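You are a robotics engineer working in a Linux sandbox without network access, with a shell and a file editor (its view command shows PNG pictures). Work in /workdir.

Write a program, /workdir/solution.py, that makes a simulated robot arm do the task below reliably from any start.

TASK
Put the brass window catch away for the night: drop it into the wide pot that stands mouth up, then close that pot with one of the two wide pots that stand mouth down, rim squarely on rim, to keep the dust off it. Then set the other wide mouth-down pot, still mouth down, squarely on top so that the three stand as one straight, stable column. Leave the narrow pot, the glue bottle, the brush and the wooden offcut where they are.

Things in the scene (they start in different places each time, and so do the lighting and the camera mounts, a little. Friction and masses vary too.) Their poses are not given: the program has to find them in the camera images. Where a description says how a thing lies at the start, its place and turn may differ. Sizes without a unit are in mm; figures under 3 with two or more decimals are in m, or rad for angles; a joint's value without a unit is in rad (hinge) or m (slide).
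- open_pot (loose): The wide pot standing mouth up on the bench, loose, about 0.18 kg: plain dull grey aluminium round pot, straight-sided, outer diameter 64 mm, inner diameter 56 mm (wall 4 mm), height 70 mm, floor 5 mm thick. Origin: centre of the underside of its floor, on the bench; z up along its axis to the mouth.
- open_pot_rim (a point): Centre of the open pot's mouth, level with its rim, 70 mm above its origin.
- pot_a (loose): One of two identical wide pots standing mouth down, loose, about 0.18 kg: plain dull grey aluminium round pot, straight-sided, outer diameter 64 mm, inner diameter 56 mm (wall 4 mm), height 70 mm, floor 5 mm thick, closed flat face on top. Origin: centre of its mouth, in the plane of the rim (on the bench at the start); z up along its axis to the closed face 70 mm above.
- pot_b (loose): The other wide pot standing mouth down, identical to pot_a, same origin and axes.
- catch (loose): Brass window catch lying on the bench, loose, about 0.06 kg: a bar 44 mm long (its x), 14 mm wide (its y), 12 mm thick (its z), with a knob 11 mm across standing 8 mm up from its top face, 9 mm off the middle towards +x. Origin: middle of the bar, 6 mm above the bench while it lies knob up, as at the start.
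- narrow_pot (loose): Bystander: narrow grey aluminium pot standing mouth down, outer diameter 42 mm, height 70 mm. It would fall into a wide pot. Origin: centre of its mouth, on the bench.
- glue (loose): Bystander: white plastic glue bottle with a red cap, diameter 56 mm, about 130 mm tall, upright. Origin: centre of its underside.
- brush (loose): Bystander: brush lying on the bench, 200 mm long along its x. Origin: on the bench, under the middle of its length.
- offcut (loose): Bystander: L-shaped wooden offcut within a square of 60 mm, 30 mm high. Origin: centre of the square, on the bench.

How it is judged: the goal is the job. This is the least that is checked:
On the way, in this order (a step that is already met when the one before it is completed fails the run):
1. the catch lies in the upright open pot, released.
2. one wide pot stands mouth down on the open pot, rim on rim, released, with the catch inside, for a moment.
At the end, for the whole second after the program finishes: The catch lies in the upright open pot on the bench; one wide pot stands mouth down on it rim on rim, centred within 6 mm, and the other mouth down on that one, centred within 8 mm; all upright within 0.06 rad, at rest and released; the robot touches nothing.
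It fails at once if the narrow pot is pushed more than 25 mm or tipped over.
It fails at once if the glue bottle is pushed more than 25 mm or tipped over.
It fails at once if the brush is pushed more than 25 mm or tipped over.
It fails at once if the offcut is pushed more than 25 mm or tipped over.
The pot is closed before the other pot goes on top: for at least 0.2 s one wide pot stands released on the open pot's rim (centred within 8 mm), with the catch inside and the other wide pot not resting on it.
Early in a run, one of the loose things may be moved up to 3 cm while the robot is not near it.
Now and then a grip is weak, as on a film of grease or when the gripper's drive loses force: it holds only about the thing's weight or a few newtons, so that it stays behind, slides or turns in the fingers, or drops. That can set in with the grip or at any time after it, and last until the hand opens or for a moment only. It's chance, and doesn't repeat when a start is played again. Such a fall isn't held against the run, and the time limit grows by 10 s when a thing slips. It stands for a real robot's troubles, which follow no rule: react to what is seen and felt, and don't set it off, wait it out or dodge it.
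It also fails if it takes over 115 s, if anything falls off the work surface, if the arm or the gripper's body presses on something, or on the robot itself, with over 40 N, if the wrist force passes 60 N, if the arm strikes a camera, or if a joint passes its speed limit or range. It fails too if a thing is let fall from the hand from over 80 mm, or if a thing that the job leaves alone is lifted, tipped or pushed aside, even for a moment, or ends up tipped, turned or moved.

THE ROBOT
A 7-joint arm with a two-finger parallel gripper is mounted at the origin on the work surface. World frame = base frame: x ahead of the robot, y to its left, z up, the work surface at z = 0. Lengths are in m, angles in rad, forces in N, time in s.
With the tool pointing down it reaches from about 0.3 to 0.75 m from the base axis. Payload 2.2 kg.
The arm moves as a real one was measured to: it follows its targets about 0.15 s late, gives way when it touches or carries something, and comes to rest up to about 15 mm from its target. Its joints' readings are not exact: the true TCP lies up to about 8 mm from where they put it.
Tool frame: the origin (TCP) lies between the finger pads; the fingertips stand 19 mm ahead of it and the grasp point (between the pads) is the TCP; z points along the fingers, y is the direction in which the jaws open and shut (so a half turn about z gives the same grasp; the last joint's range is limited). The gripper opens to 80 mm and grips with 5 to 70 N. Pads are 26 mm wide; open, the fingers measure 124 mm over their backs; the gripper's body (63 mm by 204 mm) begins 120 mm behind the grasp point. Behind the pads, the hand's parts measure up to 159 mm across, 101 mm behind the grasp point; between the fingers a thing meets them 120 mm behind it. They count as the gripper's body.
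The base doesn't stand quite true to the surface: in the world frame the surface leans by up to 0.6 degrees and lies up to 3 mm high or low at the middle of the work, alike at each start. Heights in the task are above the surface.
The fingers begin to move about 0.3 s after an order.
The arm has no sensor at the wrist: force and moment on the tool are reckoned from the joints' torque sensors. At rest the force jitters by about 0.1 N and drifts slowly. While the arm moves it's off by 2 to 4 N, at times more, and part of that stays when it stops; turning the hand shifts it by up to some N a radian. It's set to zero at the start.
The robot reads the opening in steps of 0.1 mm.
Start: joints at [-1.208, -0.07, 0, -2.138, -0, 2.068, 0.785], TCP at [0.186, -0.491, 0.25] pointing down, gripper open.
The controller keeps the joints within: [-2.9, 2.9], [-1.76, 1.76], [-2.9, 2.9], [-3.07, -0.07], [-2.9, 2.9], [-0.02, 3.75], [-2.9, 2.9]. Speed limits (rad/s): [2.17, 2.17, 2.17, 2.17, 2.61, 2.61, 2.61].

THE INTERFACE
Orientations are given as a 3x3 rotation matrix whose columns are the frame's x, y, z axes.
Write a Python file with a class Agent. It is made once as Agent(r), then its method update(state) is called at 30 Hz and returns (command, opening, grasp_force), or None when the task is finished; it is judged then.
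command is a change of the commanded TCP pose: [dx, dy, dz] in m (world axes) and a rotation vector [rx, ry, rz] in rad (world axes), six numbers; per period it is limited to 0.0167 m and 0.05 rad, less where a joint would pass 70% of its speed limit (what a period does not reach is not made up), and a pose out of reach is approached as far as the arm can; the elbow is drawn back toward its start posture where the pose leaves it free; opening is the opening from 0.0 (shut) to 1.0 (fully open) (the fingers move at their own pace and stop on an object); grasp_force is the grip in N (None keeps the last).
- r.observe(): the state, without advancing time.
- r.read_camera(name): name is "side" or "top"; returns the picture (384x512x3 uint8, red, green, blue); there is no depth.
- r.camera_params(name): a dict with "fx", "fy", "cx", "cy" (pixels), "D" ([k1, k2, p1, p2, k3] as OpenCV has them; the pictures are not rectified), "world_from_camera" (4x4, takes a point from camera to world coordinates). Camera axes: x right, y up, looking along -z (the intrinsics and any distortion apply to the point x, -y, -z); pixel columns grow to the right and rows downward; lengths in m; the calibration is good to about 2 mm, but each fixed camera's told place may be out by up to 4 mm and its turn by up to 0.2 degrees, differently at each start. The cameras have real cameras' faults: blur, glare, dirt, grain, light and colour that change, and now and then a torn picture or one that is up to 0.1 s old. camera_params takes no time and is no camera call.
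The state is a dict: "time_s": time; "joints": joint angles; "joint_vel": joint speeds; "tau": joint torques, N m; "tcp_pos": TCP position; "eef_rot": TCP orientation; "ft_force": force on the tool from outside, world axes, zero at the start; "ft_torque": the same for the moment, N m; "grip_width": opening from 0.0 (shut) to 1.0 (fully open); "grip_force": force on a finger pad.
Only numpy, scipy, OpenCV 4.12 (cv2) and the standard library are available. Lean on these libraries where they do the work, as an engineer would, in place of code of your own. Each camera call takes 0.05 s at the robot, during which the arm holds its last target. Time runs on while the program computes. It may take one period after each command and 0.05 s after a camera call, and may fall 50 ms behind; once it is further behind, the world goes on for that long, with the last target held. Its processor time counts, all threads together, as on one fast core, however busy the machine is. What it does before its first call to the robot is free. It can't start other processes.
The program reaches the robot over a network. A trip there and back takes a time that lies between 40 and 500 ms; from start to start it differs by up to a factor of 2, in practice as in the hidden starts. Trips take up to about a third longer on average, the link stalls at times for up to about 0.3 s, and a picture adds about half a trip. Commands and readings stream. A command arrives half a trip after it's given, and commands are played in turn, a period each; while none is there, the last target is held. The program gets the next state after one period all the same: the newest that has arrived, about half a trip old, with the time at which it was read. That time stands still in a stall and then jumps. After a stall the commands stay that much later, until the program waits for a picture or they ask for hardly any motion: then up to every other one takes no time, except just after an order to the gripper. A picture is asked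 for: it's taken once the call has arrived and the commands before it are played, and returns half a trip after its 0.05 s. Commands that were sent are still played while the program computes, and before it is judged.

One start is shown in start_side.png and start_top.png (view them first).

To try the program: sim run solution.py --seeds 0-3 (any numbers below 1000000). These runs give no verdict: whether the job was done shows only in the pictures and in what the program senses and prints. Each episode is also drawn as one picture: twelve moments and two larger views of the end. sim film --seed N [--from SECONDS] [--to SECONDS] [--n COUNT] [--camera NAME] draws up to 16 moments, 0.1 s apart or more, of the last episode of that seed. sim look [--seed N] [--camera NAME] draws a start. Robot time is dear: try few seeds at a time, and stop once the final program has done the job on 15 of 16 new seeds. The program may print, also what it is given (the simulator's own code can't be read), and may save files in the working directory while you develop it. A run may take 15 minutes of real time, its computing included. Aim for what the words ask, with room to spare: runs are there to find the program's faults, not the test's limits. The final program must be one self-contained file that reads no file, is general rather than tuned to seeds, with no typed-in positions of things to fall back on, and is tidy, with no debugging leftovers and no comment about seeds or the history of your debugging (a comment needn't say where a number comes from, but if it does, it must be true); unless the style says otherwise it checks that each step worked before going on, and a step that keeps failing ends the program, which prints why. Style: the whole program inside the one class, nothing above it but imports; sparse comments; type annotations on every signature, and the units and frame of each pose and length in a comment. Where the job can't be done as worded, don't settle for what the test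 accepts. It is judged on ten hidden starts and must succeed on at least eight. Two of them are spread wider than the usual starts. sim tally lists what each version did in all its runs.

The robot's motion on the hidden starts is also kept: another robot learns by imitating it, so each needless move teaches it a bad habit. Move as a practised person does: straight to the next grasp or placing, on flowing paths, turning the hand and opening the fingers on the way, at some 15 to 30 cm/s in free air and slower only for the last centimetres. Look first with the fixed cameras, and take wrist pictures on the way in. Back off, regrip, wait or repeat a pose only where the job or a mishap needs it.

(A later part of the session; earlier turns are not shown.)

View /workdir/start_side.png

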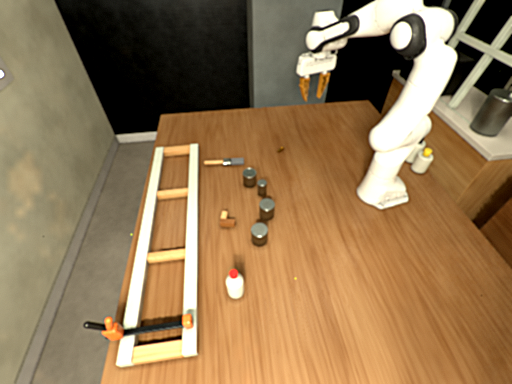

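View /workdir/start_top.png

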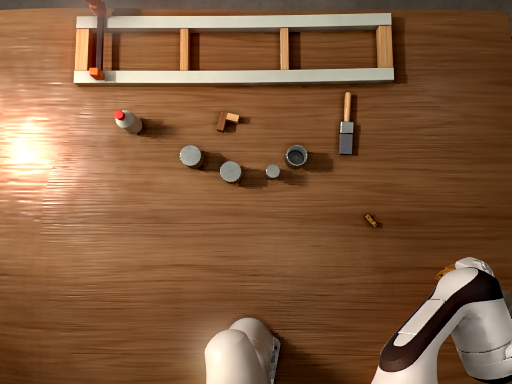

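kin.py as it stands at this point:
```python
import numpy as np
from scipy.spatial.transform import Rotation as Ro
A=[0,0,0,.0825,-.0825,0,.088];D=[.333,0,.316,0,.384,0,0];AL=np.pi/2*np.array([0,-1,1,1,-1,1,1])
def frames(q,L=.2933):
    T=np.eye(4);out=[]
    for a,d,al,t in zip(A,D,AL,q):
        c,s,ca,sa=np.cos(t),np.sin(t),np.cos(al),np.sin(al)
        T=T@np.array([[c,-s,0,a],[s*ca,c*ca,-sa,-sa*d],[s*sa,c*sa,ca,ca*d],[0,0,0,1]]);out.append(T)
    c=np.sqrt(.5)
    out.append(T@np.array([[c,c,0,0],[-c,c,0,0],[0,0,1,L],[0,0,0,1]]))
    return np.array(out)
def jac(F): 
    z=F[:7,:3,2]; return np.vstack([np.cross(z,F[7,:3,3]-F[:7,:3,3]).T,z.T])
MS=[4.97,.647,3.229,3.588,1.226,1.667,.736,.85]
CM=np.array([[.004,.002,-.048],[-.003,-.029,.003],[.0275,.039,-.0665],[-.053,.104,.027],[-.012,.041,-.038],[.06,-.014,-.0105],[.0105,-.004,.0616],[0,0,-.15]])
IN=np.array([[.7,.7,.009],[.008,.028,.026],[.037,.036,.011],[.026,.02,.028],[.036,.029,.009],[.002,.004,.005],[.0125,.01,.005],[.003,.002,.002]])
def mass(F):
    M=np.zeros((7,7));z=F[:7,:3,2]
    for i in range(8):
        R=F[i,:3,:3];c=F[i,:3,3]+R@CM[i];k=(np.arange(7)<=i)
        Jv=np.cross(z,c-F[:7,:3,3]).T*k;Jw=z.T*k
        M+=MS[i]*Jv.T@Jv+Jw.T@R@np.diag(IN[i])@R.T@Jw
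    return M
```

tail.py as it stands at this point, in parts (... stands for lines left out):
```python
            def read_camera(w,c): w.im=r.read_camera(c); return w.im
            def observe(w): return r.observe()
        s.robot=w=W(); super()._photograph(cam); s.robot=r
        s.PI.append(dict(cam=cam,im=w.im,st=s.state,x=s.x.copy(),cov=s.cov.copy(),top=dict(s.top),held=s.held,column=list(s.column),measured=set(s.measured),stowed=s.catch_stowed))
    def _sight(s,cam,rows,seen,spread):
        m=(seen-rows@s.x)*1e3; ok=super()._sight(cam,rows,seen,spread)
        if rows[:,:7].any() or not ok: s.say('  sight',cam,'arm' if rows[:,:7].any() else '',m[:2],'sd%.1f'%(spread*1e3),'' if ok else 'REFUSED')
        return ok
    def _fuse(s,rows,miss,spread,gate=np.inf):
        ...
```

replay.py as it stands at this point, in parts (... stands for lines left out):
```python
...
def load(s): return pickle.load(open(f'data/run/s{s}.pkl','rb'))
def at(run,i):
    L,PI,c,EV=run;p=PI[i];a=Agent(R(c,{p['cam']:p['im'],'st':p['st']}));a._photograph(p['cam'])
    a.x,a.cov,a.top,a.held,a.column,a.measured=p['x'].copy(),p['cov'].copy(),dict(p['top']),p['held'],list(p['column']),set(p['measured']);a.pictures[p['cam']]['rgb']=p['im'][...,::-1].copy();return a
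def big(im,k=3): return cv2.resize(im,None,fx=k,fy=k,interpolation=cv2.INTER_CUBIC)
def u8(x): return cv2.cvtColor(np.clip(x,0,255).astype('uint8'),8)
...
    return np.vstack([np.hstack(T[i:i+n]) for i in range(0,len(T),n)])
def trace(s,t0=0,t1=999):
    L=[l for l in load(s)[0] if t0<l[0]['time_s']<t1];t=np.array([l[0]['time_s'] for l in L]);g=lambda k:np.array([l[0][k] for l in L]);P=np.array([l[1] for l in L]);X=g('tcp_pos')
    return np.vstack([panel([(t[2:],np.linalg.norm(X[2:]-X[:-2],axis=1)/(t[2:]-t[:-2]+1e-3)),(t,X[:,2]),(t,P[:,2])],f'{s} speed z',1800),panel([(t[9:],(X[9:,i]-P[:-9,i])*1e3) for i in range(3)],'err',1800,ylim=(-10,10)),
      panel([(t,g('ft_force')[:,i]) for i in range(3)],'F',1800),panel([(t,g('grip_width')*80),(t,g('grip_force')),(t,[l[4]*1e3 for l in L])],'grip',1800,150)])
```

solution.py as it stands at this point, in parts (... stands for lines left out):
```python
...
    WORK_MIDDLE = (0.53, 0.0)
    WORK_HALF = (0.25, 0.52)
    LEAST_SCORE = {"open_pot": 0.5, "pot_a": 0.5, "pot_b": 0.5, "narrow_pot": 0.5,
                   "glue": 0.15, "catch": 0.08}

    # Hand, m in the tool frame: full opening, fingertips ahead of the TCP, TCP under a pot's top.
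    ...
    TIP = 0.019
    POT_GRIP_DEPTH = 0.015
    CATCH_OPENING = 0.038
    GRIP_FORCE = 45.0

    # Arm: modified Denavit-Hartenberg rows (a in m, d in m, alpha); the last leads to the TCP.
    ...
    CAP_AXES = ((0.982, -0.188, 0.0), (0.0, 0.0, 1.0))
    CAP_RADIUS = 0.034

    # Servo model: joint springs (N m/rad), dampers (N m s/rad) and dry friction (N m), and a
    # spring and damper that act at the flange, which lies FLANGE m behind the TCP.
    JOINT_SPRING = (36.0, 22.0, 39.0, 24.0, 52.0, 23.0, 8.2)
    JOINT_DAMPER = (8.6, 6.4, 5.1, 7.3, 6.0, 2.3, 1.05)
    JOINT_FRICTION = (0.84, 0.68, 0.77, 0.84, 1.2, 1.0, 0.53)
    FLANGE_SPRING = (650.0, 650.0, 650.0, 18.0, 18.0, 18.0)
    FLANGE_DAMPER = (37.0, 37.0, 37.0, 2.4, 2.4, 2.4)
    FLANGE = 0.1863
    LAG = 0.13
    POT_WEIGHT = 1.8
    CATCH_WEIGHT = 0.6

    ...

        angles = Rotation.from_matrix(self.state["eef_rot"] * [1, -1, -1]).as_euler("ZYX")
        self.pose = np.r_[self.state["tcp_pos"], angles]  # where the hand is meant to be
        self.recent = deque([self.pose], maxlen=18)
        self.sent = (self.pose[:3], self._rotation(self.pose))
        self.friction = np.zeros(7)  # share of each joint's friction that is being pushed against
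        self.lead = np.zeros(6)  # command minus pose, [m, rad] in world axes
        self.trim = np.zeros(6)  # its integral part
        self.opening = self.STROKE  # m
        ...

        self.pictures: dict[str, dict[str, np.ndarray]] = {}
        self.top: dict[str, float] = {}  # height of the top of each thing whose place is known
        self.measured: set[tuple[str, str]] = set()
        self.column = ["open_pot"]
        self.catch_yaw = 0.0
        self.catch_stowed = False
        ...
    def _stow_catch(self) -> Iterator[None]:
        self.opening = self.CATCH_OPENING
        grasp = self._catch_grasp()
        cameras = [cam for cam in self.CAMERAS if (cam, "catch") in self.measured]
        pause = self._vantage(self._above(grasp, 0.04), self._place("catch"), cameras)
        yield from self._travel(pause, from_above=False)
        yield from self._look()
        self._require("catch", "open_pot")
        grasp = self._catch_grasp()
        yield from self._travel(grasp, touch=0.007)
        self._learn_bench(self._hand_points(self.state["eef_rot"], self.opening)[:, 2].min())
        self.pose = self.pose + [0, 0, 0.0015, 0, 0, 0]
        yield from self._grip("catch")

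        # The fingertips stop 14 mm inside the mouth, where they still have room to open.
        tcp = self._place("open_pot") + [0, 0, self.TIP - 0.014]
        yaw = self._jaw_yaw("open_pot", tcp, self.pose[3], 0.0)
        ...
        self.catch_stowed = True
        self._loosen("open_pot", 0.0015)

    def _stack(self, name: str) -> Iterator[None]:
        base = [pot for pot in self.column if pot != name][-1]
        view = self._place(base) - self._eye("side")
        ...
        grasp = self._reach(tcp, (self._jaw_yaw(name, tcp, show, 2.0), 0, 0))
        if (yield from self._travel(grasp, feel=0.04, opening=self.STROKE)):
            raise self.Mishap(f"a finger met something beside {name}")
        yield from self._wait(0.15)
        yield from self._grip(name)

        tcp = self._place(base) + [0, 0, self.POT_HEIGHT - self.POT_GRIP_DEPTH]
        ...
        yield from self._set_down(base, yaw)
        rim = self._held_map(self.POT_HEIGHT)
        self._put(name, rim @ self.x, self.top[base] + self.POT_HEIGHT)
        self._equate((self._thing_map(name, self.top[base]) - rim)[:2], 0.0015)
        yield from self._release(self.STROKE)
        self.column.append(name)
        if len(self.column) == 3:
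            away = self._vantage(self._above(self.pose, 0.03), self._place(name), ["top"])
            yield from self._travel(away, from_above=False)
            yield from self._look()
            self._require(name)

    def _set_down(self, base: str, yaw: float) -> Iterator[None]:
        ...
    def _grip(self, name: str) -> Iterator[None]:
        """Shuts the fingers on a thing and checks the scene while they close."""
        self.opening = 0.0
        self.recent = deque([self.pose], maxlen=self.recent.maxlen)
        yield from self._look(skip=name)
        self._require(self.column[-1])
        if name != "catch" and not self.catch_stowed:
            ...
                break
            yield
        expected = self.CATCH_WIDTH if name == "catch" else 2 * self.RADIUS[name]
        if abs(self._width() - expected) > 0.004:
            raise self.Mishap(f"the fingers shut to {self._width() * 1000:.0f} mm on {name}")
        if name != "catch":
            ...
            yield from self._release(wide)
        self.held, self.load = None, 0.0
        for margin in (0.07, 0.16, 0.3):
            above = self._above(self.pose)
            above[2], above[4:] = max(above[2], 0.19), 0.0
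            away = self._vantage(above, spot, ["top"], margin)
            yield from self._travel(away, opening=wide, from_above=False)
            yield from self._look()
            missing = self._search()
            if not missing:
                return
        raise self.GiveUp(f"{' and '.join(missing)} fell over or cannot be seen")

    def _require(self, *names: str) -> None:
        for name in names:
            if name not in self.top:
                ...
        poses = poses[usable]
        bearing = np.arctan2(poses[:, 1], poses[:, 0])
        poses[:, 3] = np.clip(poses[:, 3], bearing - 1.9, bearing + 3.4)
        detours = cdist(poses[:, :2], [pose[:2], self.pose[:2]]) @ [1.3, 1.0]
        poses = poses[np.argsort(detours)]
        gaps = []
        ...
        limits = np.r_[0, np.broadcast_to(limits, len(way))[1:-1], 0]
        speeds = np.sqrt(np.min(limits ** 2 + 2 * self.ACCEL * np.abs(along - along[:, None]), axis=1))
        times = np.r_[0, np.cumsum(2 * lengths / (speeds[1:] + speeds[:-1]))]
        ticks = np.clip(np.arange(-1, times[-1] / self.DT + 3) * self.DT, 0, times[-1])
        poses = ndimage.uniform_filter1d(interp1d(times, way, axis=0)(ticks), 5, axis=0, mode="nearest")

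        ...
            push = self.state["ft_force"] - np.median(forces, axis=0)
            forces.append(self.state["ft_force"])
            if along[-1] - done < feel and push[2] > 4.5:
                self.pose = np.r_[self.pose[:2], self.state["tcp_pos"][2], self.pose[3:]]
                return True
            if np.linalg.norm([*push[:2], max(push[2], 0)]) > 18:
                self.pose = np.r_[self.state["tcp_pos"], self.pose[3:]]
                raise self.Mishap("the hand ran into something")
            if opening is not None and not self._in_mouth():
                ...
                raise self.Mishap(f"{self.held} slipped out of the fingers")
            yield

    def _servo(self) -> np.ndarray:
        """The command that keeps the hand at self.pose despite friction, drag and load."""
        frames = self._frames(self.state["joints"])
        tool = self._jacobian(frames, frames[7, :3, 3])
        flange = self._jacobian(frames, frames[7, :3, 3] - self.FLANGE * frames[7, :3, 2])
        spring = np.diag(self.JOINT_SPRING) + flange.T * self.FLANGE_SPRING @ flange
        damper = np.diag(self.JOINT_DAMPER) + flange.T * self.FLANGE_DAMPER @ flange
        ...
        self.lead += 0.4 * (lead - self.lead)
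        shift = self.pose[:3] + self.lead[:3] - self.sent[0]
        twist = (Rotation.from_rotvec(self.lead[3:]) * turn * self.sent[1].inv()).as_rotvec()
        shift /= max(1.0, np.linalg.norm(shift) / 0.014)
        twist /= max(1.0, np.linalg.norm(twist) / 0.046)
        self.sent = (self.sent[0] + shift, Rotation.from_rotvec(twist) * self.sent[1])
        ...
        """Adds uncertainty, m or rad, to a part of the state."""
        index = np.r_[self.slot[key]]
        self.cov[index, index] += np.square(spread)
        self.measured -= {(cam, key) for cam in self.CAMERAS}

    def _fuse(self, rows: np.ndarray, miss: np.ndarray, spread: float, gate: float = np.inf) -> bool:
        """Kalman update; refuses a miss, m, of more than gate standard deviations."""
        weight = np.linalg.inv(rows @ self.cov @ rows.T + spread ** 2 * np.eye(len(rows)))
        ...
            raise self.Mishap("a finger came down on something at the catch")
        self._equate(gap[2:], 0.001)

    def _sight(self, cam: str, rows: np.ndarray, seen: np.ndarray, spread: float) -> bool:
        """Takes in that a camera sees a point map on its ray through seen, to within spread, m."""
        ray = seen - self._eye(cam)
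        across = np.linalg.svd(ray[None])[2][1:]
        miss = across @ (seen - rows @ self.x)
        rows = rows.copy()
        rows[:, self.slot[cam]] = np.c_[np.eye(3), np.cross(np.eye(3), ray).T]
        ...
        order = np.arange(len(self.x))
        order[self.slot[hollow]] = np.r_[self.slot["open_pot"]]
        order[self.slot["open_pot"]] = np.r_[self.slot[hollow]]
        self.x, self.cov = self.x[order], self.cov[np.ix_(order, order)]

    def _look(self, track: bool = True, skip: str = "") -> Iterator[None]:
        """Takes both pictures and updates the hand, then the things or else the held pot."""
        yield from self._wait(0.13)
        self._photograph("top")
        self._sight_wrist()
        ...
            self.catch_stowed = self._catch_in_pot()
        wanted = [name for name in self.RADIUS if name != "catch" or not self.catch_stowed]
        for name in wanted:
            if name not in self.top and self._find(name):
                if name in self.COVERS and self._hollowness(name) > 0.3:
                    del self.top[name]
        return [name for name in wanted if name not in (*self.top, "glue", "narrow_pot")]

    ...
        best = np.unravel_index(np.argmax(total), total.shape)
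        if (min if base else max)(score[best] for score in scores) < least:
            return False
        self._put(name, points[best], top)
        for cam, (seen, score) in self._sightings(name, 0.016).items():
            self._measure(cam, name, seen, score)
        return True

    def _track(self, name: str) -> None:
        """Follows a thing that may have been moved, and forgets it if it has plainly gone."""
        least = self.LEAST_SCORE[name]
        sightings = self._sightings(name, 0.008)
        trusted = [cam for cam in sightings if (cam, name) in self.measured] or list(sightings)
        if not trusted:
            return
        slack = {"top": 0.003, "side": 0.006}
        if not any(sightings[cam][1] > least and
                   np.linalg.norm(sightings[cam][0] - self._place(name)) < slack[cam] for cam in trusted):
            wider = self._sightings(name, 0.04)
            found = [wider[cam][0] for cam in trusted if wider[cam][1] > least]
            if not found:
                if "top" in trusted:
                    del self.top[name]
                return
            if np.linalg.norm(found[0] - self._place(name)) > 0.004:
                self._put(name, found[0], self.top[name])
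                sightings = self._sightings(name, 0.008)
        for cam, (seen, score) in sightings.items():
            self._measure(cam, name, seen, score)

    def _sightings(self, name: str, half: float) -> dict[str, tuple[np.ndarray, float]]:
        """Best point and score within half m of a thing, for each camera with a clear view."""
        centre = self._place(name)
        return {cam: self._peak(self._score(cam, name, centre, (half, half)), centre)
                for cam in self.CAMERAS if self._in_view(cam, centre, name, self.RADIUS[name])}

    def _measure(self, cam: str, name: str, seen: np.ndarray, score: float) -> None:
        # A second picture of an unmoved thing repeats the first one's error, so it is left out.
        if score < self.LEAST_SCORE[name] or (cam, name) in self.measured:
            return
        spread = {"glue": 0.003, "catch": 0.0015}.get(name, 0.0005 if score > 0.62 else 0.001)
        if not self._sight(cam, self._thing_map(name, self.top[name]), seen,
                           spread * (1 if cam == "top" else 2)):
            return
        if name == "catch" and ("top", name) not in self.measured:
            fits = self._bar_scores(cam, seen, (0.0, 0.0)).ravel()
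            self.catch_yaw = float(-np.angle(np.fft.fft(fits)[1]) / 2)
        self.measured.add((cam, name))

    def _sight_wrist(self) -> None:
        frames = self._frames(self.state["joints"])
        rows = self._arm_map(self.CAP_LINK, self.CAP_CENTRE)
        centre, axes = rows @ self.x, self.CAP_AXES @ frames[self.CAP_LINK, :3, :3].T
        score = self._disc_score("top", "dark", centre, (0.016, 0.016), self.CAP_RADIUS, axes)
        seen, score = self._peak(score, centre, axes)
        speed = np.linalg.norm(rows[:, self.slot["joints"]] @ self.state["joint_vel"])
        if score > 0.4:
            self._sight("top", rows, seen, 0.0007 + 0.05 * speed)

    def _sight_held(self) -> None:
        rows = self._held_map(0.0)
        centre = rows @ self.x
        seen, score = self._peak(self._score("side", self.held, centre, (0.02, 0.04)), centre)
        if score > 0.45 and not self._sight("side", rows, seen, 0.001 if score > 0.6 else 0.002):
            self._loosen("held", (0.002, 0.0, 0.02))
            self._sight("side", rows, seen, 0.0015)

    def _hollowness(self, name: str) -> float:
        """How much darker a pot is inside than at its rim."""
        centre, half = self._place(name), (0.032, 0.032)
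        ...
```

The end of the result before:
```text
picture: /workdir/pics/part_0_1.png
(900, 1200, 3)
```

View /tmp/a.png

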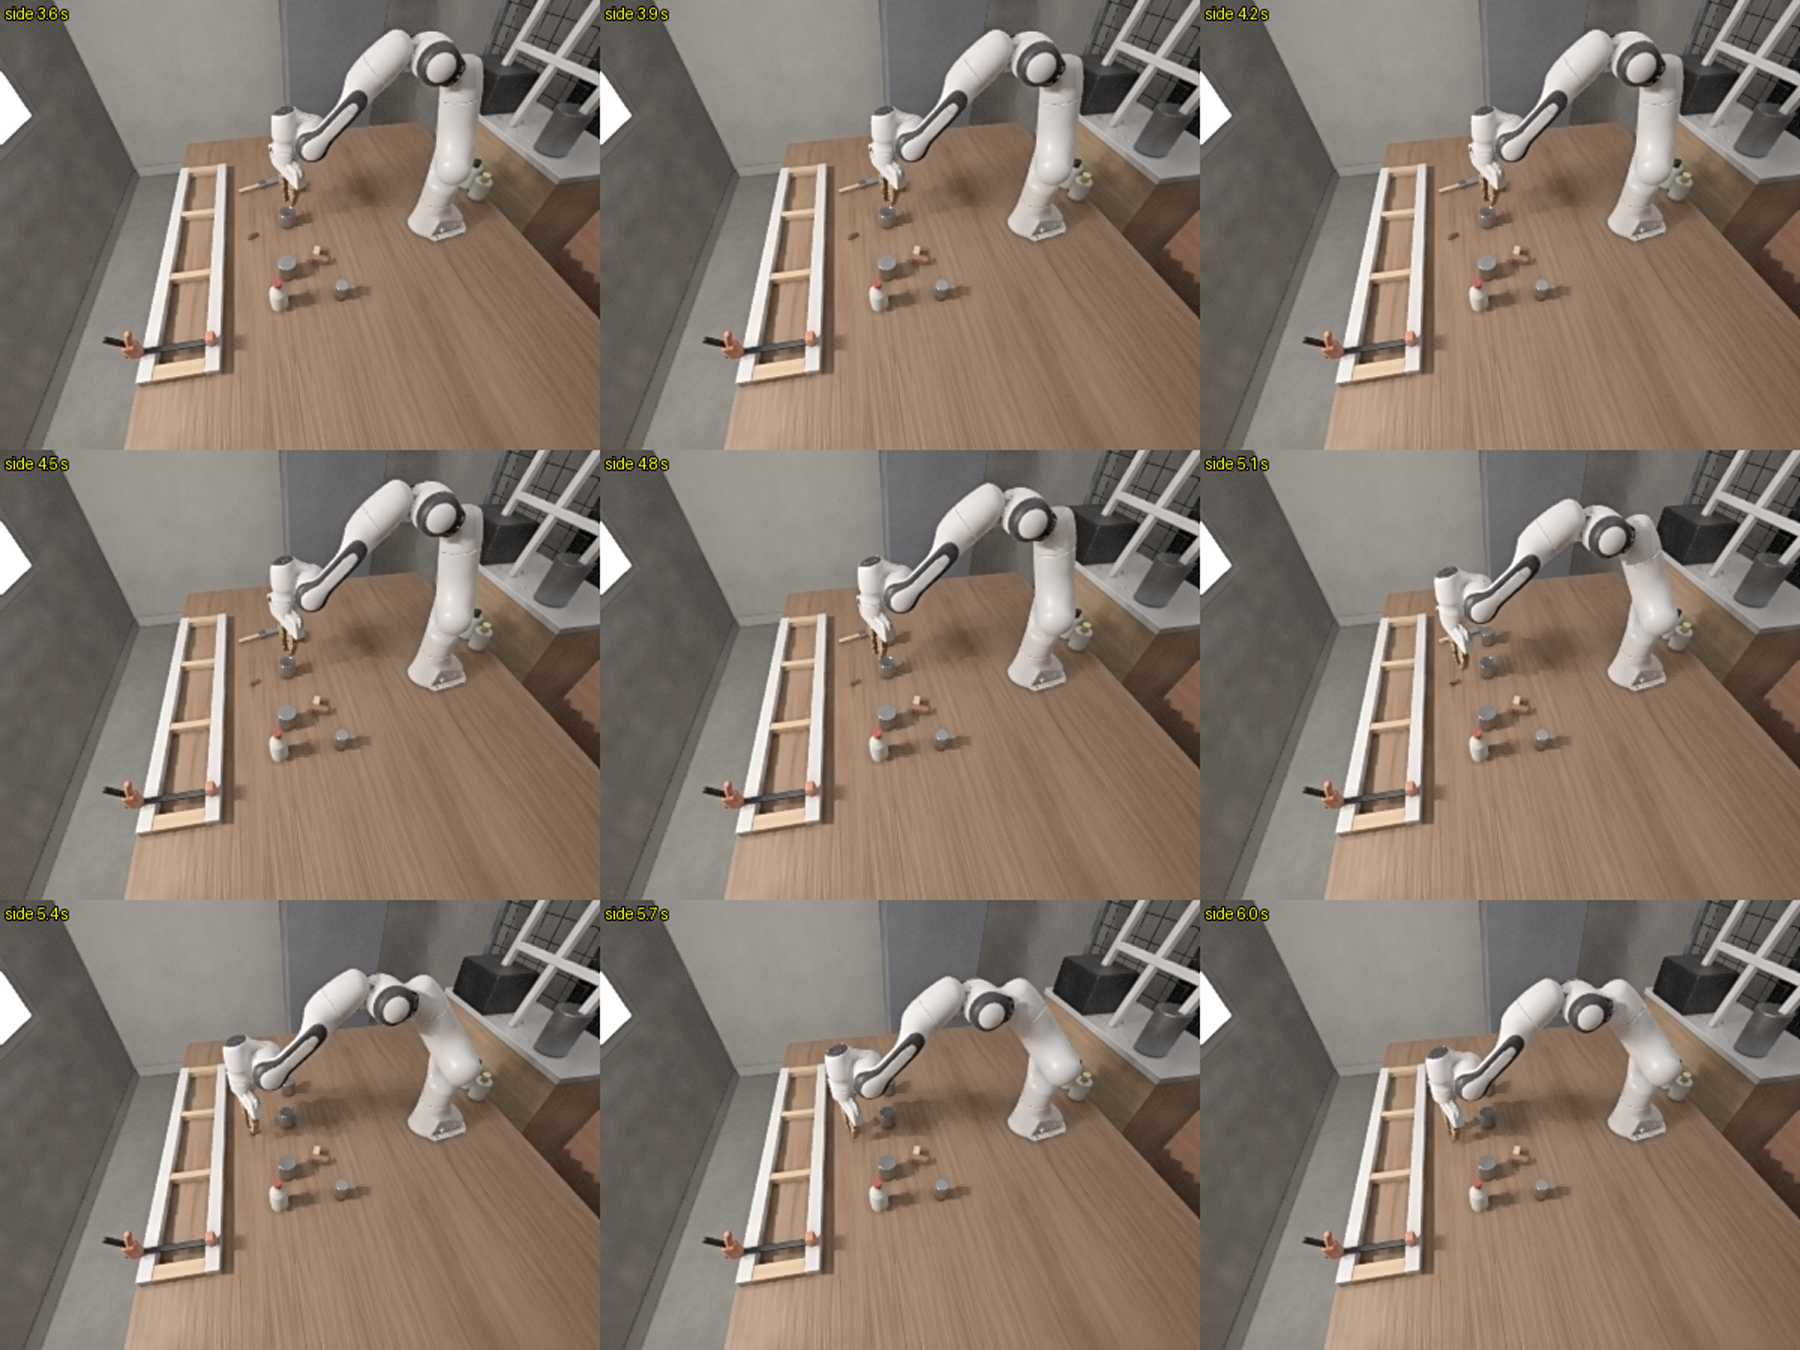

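```bash
cd /workdir; python3 - <<'E'
from replay import *
from kin import *
Q=[l[0]['joints'] for s in (0,1) for l in load(s)[0][::20]];A=[];b=[]
for q in Q:
    J=jac(frames(q,.107));F=frames(q);Jw=jac(frames(q,0.0));B=[Jw[:3].T@Jw[:3]]+[np.diag(e) for e in np.eye(7)];A.append(np.array(B).reshape(8,-1).T);b.append((mass(F)+.126*np.eye(7)).ravel())
x,res,*_=np.linalg.lstsq(np.vstack(A),np.concatenate(b));print(x,np.sqrt(res/49/len(Q)))
E
cat > ed.py <<'E'
class Ed:
    def __enter__(e): e.s=open('solution.py').read(); return e
    def __exit__(e,t,*a):
        if t is None: open('solution.py','w').write(e.s)
    def r(e,a,b): assert e.s.count(a)==1,(e.s.count(a),a); e.s=e.s.replace(a,b)
    def span(e,a,b,new): assert e.s.count(a)==1,(e.s.count(a),a); i=e.s.index(a); j=e.s.index(b,i); e.s=e.s[:i]+new+e.s[j:]
E
python3 - <<'E'
from ed import Ed
with Ed() as e:
    e.span("    # Servo model:","    JOINT_SPRING","""    # Servo model: per joint a spring (N m/rad), damper (N m s/rad), dry friction (N m) and inertia
    # (kg m^2); a spring and damper at the flange, FLANGE m behind the TCP; a mass (kg) at the wrist.
""")
    e.r("    FLANGE_SPRING =","    JOINT_INERTIA = (0.25, 1.0, 0.25, 0.2, 0.17, 0.17, 0.13)\n    FLANGE_SPRING =")
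    e.r("    LAG = 0.13\n","    WRIST_MASS = 4.3\n    ELBOW_RETURN = 0.021  # share of the elbow's swing that the controller takes back per period\n")
    e.r("self.recent = deque([self.pose], maxlen=18)","self.recent = deque([self.pose] * 12, maxlen=12)")
    e.r("        self.recent = deque([self.pose], maxlen=self.recent.maxlen)\n","")
    e.r("self.lead = np.zeros(6)  # command minus pose,","self.lead = np.zeros(6)  # steady part of command minus pose,")
    e.r("self.pose = self.pose + [0, 0, 0.0015, 0, 0, 0]","self._halt(self.pose[:3] + [0, 0, 0.001])")
    e.r("""self.pose = np.r_[self.pose[:2], self.state["tcp_pos"][2], self.pose[3:]]""","""self._halt(np.r_[self.pose[:2], self.state["tcp_pos"][2]])""")
    e.r("""self.pose = np.r_[self.state["tcp_pos"], self.pose[3:]]""","""self._halt(self.state["tcp_pos"])""")
    e.span("    def _servo(","        shift /= max",'''    def _halt(self, tcp: np.ndarray) -> None:
        """Stops at the point tcp, as the joints read it, and lets the command ease back to it."""
        self.lead[:3] += self.pose[:3] - tcp
        self.pose = np.r_[tcp, self.pose[3:]]
        self.recent.extend([self.pose] * 3)

    def _servo(self) -> np.ndarray:
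        """The command that keeps the hand on its path despite friction, drag, inertia and load."""
        frames = self._frames(self.state["joints"])
        tool = self._jacobian(frames, frames[7, :3, 3])
        flange = self._jacobian(frames, frames[7, :3, 3] - self.FLANGE * frames[7, :3, 2])
        wrist = self._jacobian(frames, frames[6, :3, 3])[:3]
        spring = np.diag(self.JOINT_SPRING) + flange.T * self.FLANGE_SPRING @ flange
        damper = np.diag(self.JOINT_DAMPER) + flange.T * self.FLANGE_DAMPER @ flange
        inertia = np.diag(self.JOINT_INERTIA) + self.WRIST_MASS * wrist.T @ wrist
        give, inverse = tool @ np.linalg.inv(spring), np.linalg.pinv(tool)

        self.recent.append(self.pose)
        poses = np.array(self.recent)
        turns = self._rotation(poses[-3:])
        steps = np.c_[np.diff(poses[-3:, :3], axis=0), (turns[1:] * turns[:-1].inv()).as_rotvec()]
        swing = self.ELBOW_RETURN * self.state["joints"][2] * (inverse @ tool - np.eye(7))[2]
        step = inverse @ steps.mean(axis=0) + swing
        drive = damper @ step / self.DT + inertia @ inverse @ (steps[1] - steps[0]) / self.DT ** 2

        # Readings come late, so errors count only along axes that have been nearly still.
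        error = np.r_[self.pose[:3] - self.state["tcp_pos"],
                      (turns[2] * Rotation.from_matrix(self.state["eef_rot"]).inv()).as_rotvec()]
        moved = np.ptp(poses, axis=0)
        still = [moved[:2].max() < 0.0015, moved[2] < 0.001, moved[3:].max() < 0.005]
        error *= np.repeat(still, [2, 1, 3]) * still[0]
        bound = np.repeat([0.006, 0.08], 3)
        self.trim = np.clip(self.trim + 0.5 * self.DT * error, -bound, bound)
        self.friction = np.clip(self.friction + (step + self.DT * inverse @ error) / 0.0015, -1, 1)
        steady = 0.85 * self.friction * self.JOINT_FRICTION + tool[2] * self.load
        self.lead += 0.45 * (give @ steady + self.trim - self.lead)

        lead = self.lead + give @ drive
        shift = poses[-2, :3] + lead[:3] - self.sent[0]
        twist = (Rotation.from_rotvec(lead[3:]) * turns[1] * self.sent[1].inv()).as_rotvec()
''')
    # catch
    e.span("""        cameras = [cam for cam in self.CAMERAS if (cam, "catch")""","        yield from self._travel(grasp, touch","""        cameras = [cam for cam in self.CAMERAS if (cam, "catch") in self.measured]
        pause = self._vantage(self._above(grasp, 0.025), self._place("catch"), cameras, 0.025)
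        yield from self._travel(pause, from_above=False)
        yield from self._look()
        self._require("catch", "open_pot")
        grasp = self._catch_grasp()
""")
    e.span("        # The fingertips stop 14","    def _stack",'''        for attempt in range(2):
            # The fingertips stop 14 mm inside the mouth, where they still have room to open.
            tcp = self._place("open_pot") + [0, 0, self.TIP - 0.014]
            yaw = self._jaw_yaw("open_pot", tcp, self.pose[3], 0.0)
            blocked = yield from self._travel(self._reach(tcp, (yaw, 0, 0)), feel=0.024)
            if attempt or not blocked:
                break
            yield from self._draw_back(self._place("open_pot"), 0.04)
            self._require("open_pot")
        self.held, self.opening = None, self.CATCH_WIDTH + 0.007
        yield from self._look(skip="open_pot")
        yield from self._release(self.opening)
        self.catch_stowed = True
        self._loosen("open_pot", 0.001)

''')
    e.r("        yield from self._wait(0.15)\n","")
    e.span("            away = self._vantage(self._above(self.pose, 0.03)","            self._require(name)","            yield from self._draw_back(self._place(name), 0.04)\n")
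    e.span("            above = self._above(self.pose)\n","            missing = self._search()","            yield from self._draw_back(spot, margin, wide)\n")
    e.r("    def _require(",'''    def _draw_back(self, point: np.ndarray, margin: float,
                   opening: float | None = None) -> Iterator[None]:
        """Moves up and aside until the top camera sees margin m around point, and looks."""
        above = self._above(self.pose, 0.03) * [1, 1, 1, 1, 0, 0]
        away = self._vantage(above, point, ["top"], margin)
        yield from self._travel(away, opening=opening, from_above=False)
        yield from self._look()

    def _require(''')
    e.r("@ [1.3, 1.0]","@ [2.5, 1.0]")
    e.r("if abs(self._width() - expected) > 0.004:","if not -0.006 < self._width() - expected < 0.002:")
    e.r("GRIP_FORCE = 45.0","GRIP_FORCE = 40.0")
    e.r("np.arange(-1, times[-1] / self.DT + 3)","np.arange(-1, times[-1] / self.DT + (7 if feel else 3))")
    e.r("yield from self._wait(0.13)","yield from self._wait(0.1)")
    # remembered looks
    e.r("        self.measured: set[tuple[str, str]] = set()\n","        # For each camera and thing: how far off it appears (m, world axes) and how well it scores.\n        self.measured: dict[tuple[str, str], tuple[np.ndarray, float]] = {}\n        self.stale: set[tuple[str, str]] = set()  # those pairs that are due to be measured anew\n")
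    e.r("self.measured -= {(cam, key) for cam in self.CAMERAS}","self.stale |= {(cam, key) for cam in self.CAMERAS}")
    e.r('"catch": 0.08}','"catch": 0.05}')
    e.span("    def _track(","    def _sight_wrist",'''    def _track(self, name: str) -> None:
        """Follows a thing that may have been moved, and forgets it if it has plainly gone."""
        near, place = self._sightings(name, 0.01), self._place(name)
        cameras = [cam for cam in near if (cam, name) in self.measured]
        share = 0.5 if name in ("catch", "glue") else 0.75
        least = {cam: share * self.measured[cam, name][1] for cam in cameras}
        slack = {"top": 0.003, "side": 0.005}
        if cameras and not any(near[cam][1] > least[cam] and np.linalg.norm(near[cam][0] - place) < slack[cam]
                               for cam in cameras):
            far = self._sightings(name, 0.042)
            found = [far[cam][0] for cam in cameras if far[cam][1] > least[cam]]
            if not found:
                if "top" in cameras or name == "catch":
                    del self.top[name]
                return
            self._put(name, found[0], self.top[name])
            near = self._sightings(name, 0.01)
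        for cam, (seen, score) in near.items():
            self._measure(cam, name, seen, score)

    def _sightings(self, name: str, half: float) -> dict[str, tuple[np.ndarray, float]]:
        """Best point and score within half m of a thing, for each camera with a clear view."""
        centre, sightings = self._place(name), {}
        for cam in self.CAMERAS:
            if self._in_view(cam, centre, name, self.RADIUS[name]):
                offset = self.measured.get((cam, name), (0.0,))[0]
                sightings[cam] = self._peak(self._score(cam, name, centre + offset, (half, half)), centre)
        return sightings

    def _measure(self, cam: str, name: str, seen: np.ndarray, score: float) -> None:
        # A second picture of an unmoved thing repeats the first one's error, so it is left out.
        if score < self.LEAST_SCORE[name] or (cam, name) not in self.stale:
            return
        spread = {"glue": 0.003, "catch": 0.0003 / score}.get(name, 0.0005 if score > 0.62 else 0.001)
        rows = self._thing_map(name, self.top[name])
        if not self._sight(cam, rows, seen, spread * np.array((1, 1) if cam == "top" else (2, 3))):
            return
        if name == "catch" and (cam == "top" or ("top", name) in self.stale):
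            seen = seen + self.measured.get((cam, name), (0.0,))[0]
            fits = self._bar_scores(cam, seen, (0.0, 0.0)).ravel()
            self.catch_yaw = float(-np.angle(np.fft.fft(fits)[1]) / 2)
        self.stale.remove((cam, name))

    def _remember(self, name: str) -> None:
        """Notes how each camera shows a thing, to tell later whether it has been moved."""
        for cam, (seen, score) in self._sightings(name, 0.012).items():
            if score > self.LEAST_SCORE[name]:
                self.measured[cam, name] = (seen - self._place(name), score)

''')
    e.r("""        self.x, self.cov = self.x[order], self.cov[np.ix_(order, order)]
""","""        self.x, self.cov = self.x[order], self.cov[np.ix_(order, order)]
        for name in self.top:
            self._remember(name)
""")
    e.r("""        self._put(name, points[best], top)
""","""        self._put(name, points[best], top)
        self.measured = {key: value for key, value in self.measured.items() if key[1] != name}
""")
    e.r("""            if name not in self.top and self._find(name):
""","""            if name not in self.top and self._find(name):
                self._remember(name)
""")
    e.r("""        self._equate((self._thing_map(name, self.top[base]) - rim)[:2], 0.0015)
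""","""        self._equate((self._thing_map(name, self.top[base]) - rim)[:2], 0.001)
        self.measured.update({(cam, name): (np.zeros(3), 0.62) for cam in self.CAMERAS
                              if (cam, base) in self.measured or (cam, name) in self.measured})
""")
    e.r("miss: np.ndarray, spread: float, gate","miss: np.ndarray, spread: Any, gate")
    e.r("seen: np.ndarray, spread: float) -> bool:","seen: np.ndarray, spread: Any) -> bool:")
    e.r('''on its ray through seen, to within spread, m."""''','''on its ray through the point seen.

        The spread is in m: one number, or one across the picture and one up it.
        """''')
    e.r("        across = np.linalg.svd(ray[None])[2][1:]\n","        level = np.cross(ray, np.asarray(self.params[cam][\"world_from_camera\"])[:3, 1])\n        across = np.array([level, np.cross(level, ray)])\n        across /= np.linalg.norm(across, axis=1, keepdims=True)\n")
    e.span("        if score > 0.45 and not self._sight(","    def _hollowness",'''        if score > 0.4:
            self._sight("side", rows, seen, np.array([0.0012, 0.003]))

''')
    e.r("(0.02, 0.04)), centre)","(0.016, 0.016)), centre)")
E
sed -i "s/'sd%.1f'%(spread\*1e3)/'sd%.1f'%(np.min(spread)*1e3)/; s/measured=set(s.measured)/measured=dict(s.measured),stale=set(s.stale)/" tail.py
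sed -i "s/set(p\['measured'\])/p['measured'].copy()/; s/t\[9:\],(X\[9:,i\]-P\[:-9,i\])/t[8:],(X[8:,i]-P[:-8,i])/" replay.py;  sed -i "s/t\[9:\],(X\[9:,i\]-P\[:-9,i\])/t[6:],(X[6:,i]-.5*P[:-6,i]-.5*P[1:-5,i])/" mysim.py
OPENBLAS_NUM_THREADS=1 python3 mysim.py
```

View /tmp/a.png

```text
[4.74 0.27 0.68 0.16 0.13 0.14 0.15 0.13] [0.05]
0
   grip 6.7 [ 1.59 -0.45 -0.85] [-2.39 -7.28  1.58] 1.7
   grip 9.9 [-1.62 -0.57  0.8 ] [-4.29  5.25 -2.39] 0.0
   rel  9.9 [-1.62 -0.57  0.8 ] [-4.29  5.25 -2.39] 0.0
   grip 12.7 [-0.27  0.3   0.11] [1.1  2.82 2.21] 0.0
   rel  16.3 [ 0.94  0.86 -2.81] [ 5.7  -3.78 -4.39] 0.0
   grip 20.8 [-0.11 -0.79  0.53] [-3.69  2.81  4.46] 0.0
   rel  25.9 [ 0.79  0.84 -2.55] [ 3.16 -3.45 -4.18] 0.0
Done: the catch is shut in and the column stands.
1
   grip 6.9 [ 1.13 -0.44 -0.81] [-1.6  -4.57  3.23] 0.3
   grip 9.8 [ 0.61 -0.11  1.01] [0.48 1.84 0.38] 0.0
   rel  9.8 [ 0.61 -0.11  1.01] [0.48 1.84 0.38] 0.0
   grip 13.1 [ 0.03 -0.9   0.31] [-0.58  1.84 -4.04] 0.0
   rel  17.1 [ 0.86 -0.23 -3.32] [-1.36 -1.37  1.81] 0.0
   grip 20.7 [-0.87 -0.28  0.67] [-0.49  1.1   3.88] 0.0
   rel  25.0 [ 1.17  0.23 -3.02] [-0.79 -1.26 -4.9 ] 0.0
Done: the catch is shut in and the column stands.
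4
   grip 5.8 [ 1.66 -1.01 -0.8 ] [-5.33 -7.58  3.43] 0.7
   grip 9.3 [-0.59  0.95  0.84] [2.98 3.38 2.95] 0.0
   rel  9.3 [-0.59  0.95  0.84] [2.98 3.38 2.95] 0.0
   grip 12.9 [-0.21  0.61 -0.37] [1.99 2.44 0.79] 0.0
   rel  17.1 [ 0.94 -0.89 -3.06] [-1.4  -2.05 -5.03] 0.0
   grip 20.4 [-0.06 -0.06  0.43] [-3.38  2.   -1.55] 0.0
   rel  24.4 [ 0.5   0.93 -3.02] [ 4.44 -1.89  5.05] 0.0
Done: the catch is shut in and the column stands.
5
   grip 7.2 [ 2.28  0.78 -0.79] [  3.4  -10.43  -1.69] 0.8
   grip 10.9 [-0.56  0.41  1.07] [ 1.12  2.91 -2.24] 0.0
   rel  10.9 [-0.56  0.41  1.07] [ 1.12  2.91 -2.24] 0.0
   grip 13.7 [-0.21  0.29  0.53] [ 1.66  1.25 -1.62] 0.0
   rel  17.4 [ 0.37  0.23 -3.58] [ 0.14 -1.24 -0.36] 0.0
   grip 21.8 [0.25 0.64 0.68] [ 1.86 -0.78  0.84] 0.0
   rel  27.0 [ 1.36  0.52 -4.26] [ 1.01 -5.94 -0.89] 0.0
Done: the catch is shut in and the column stands.
```

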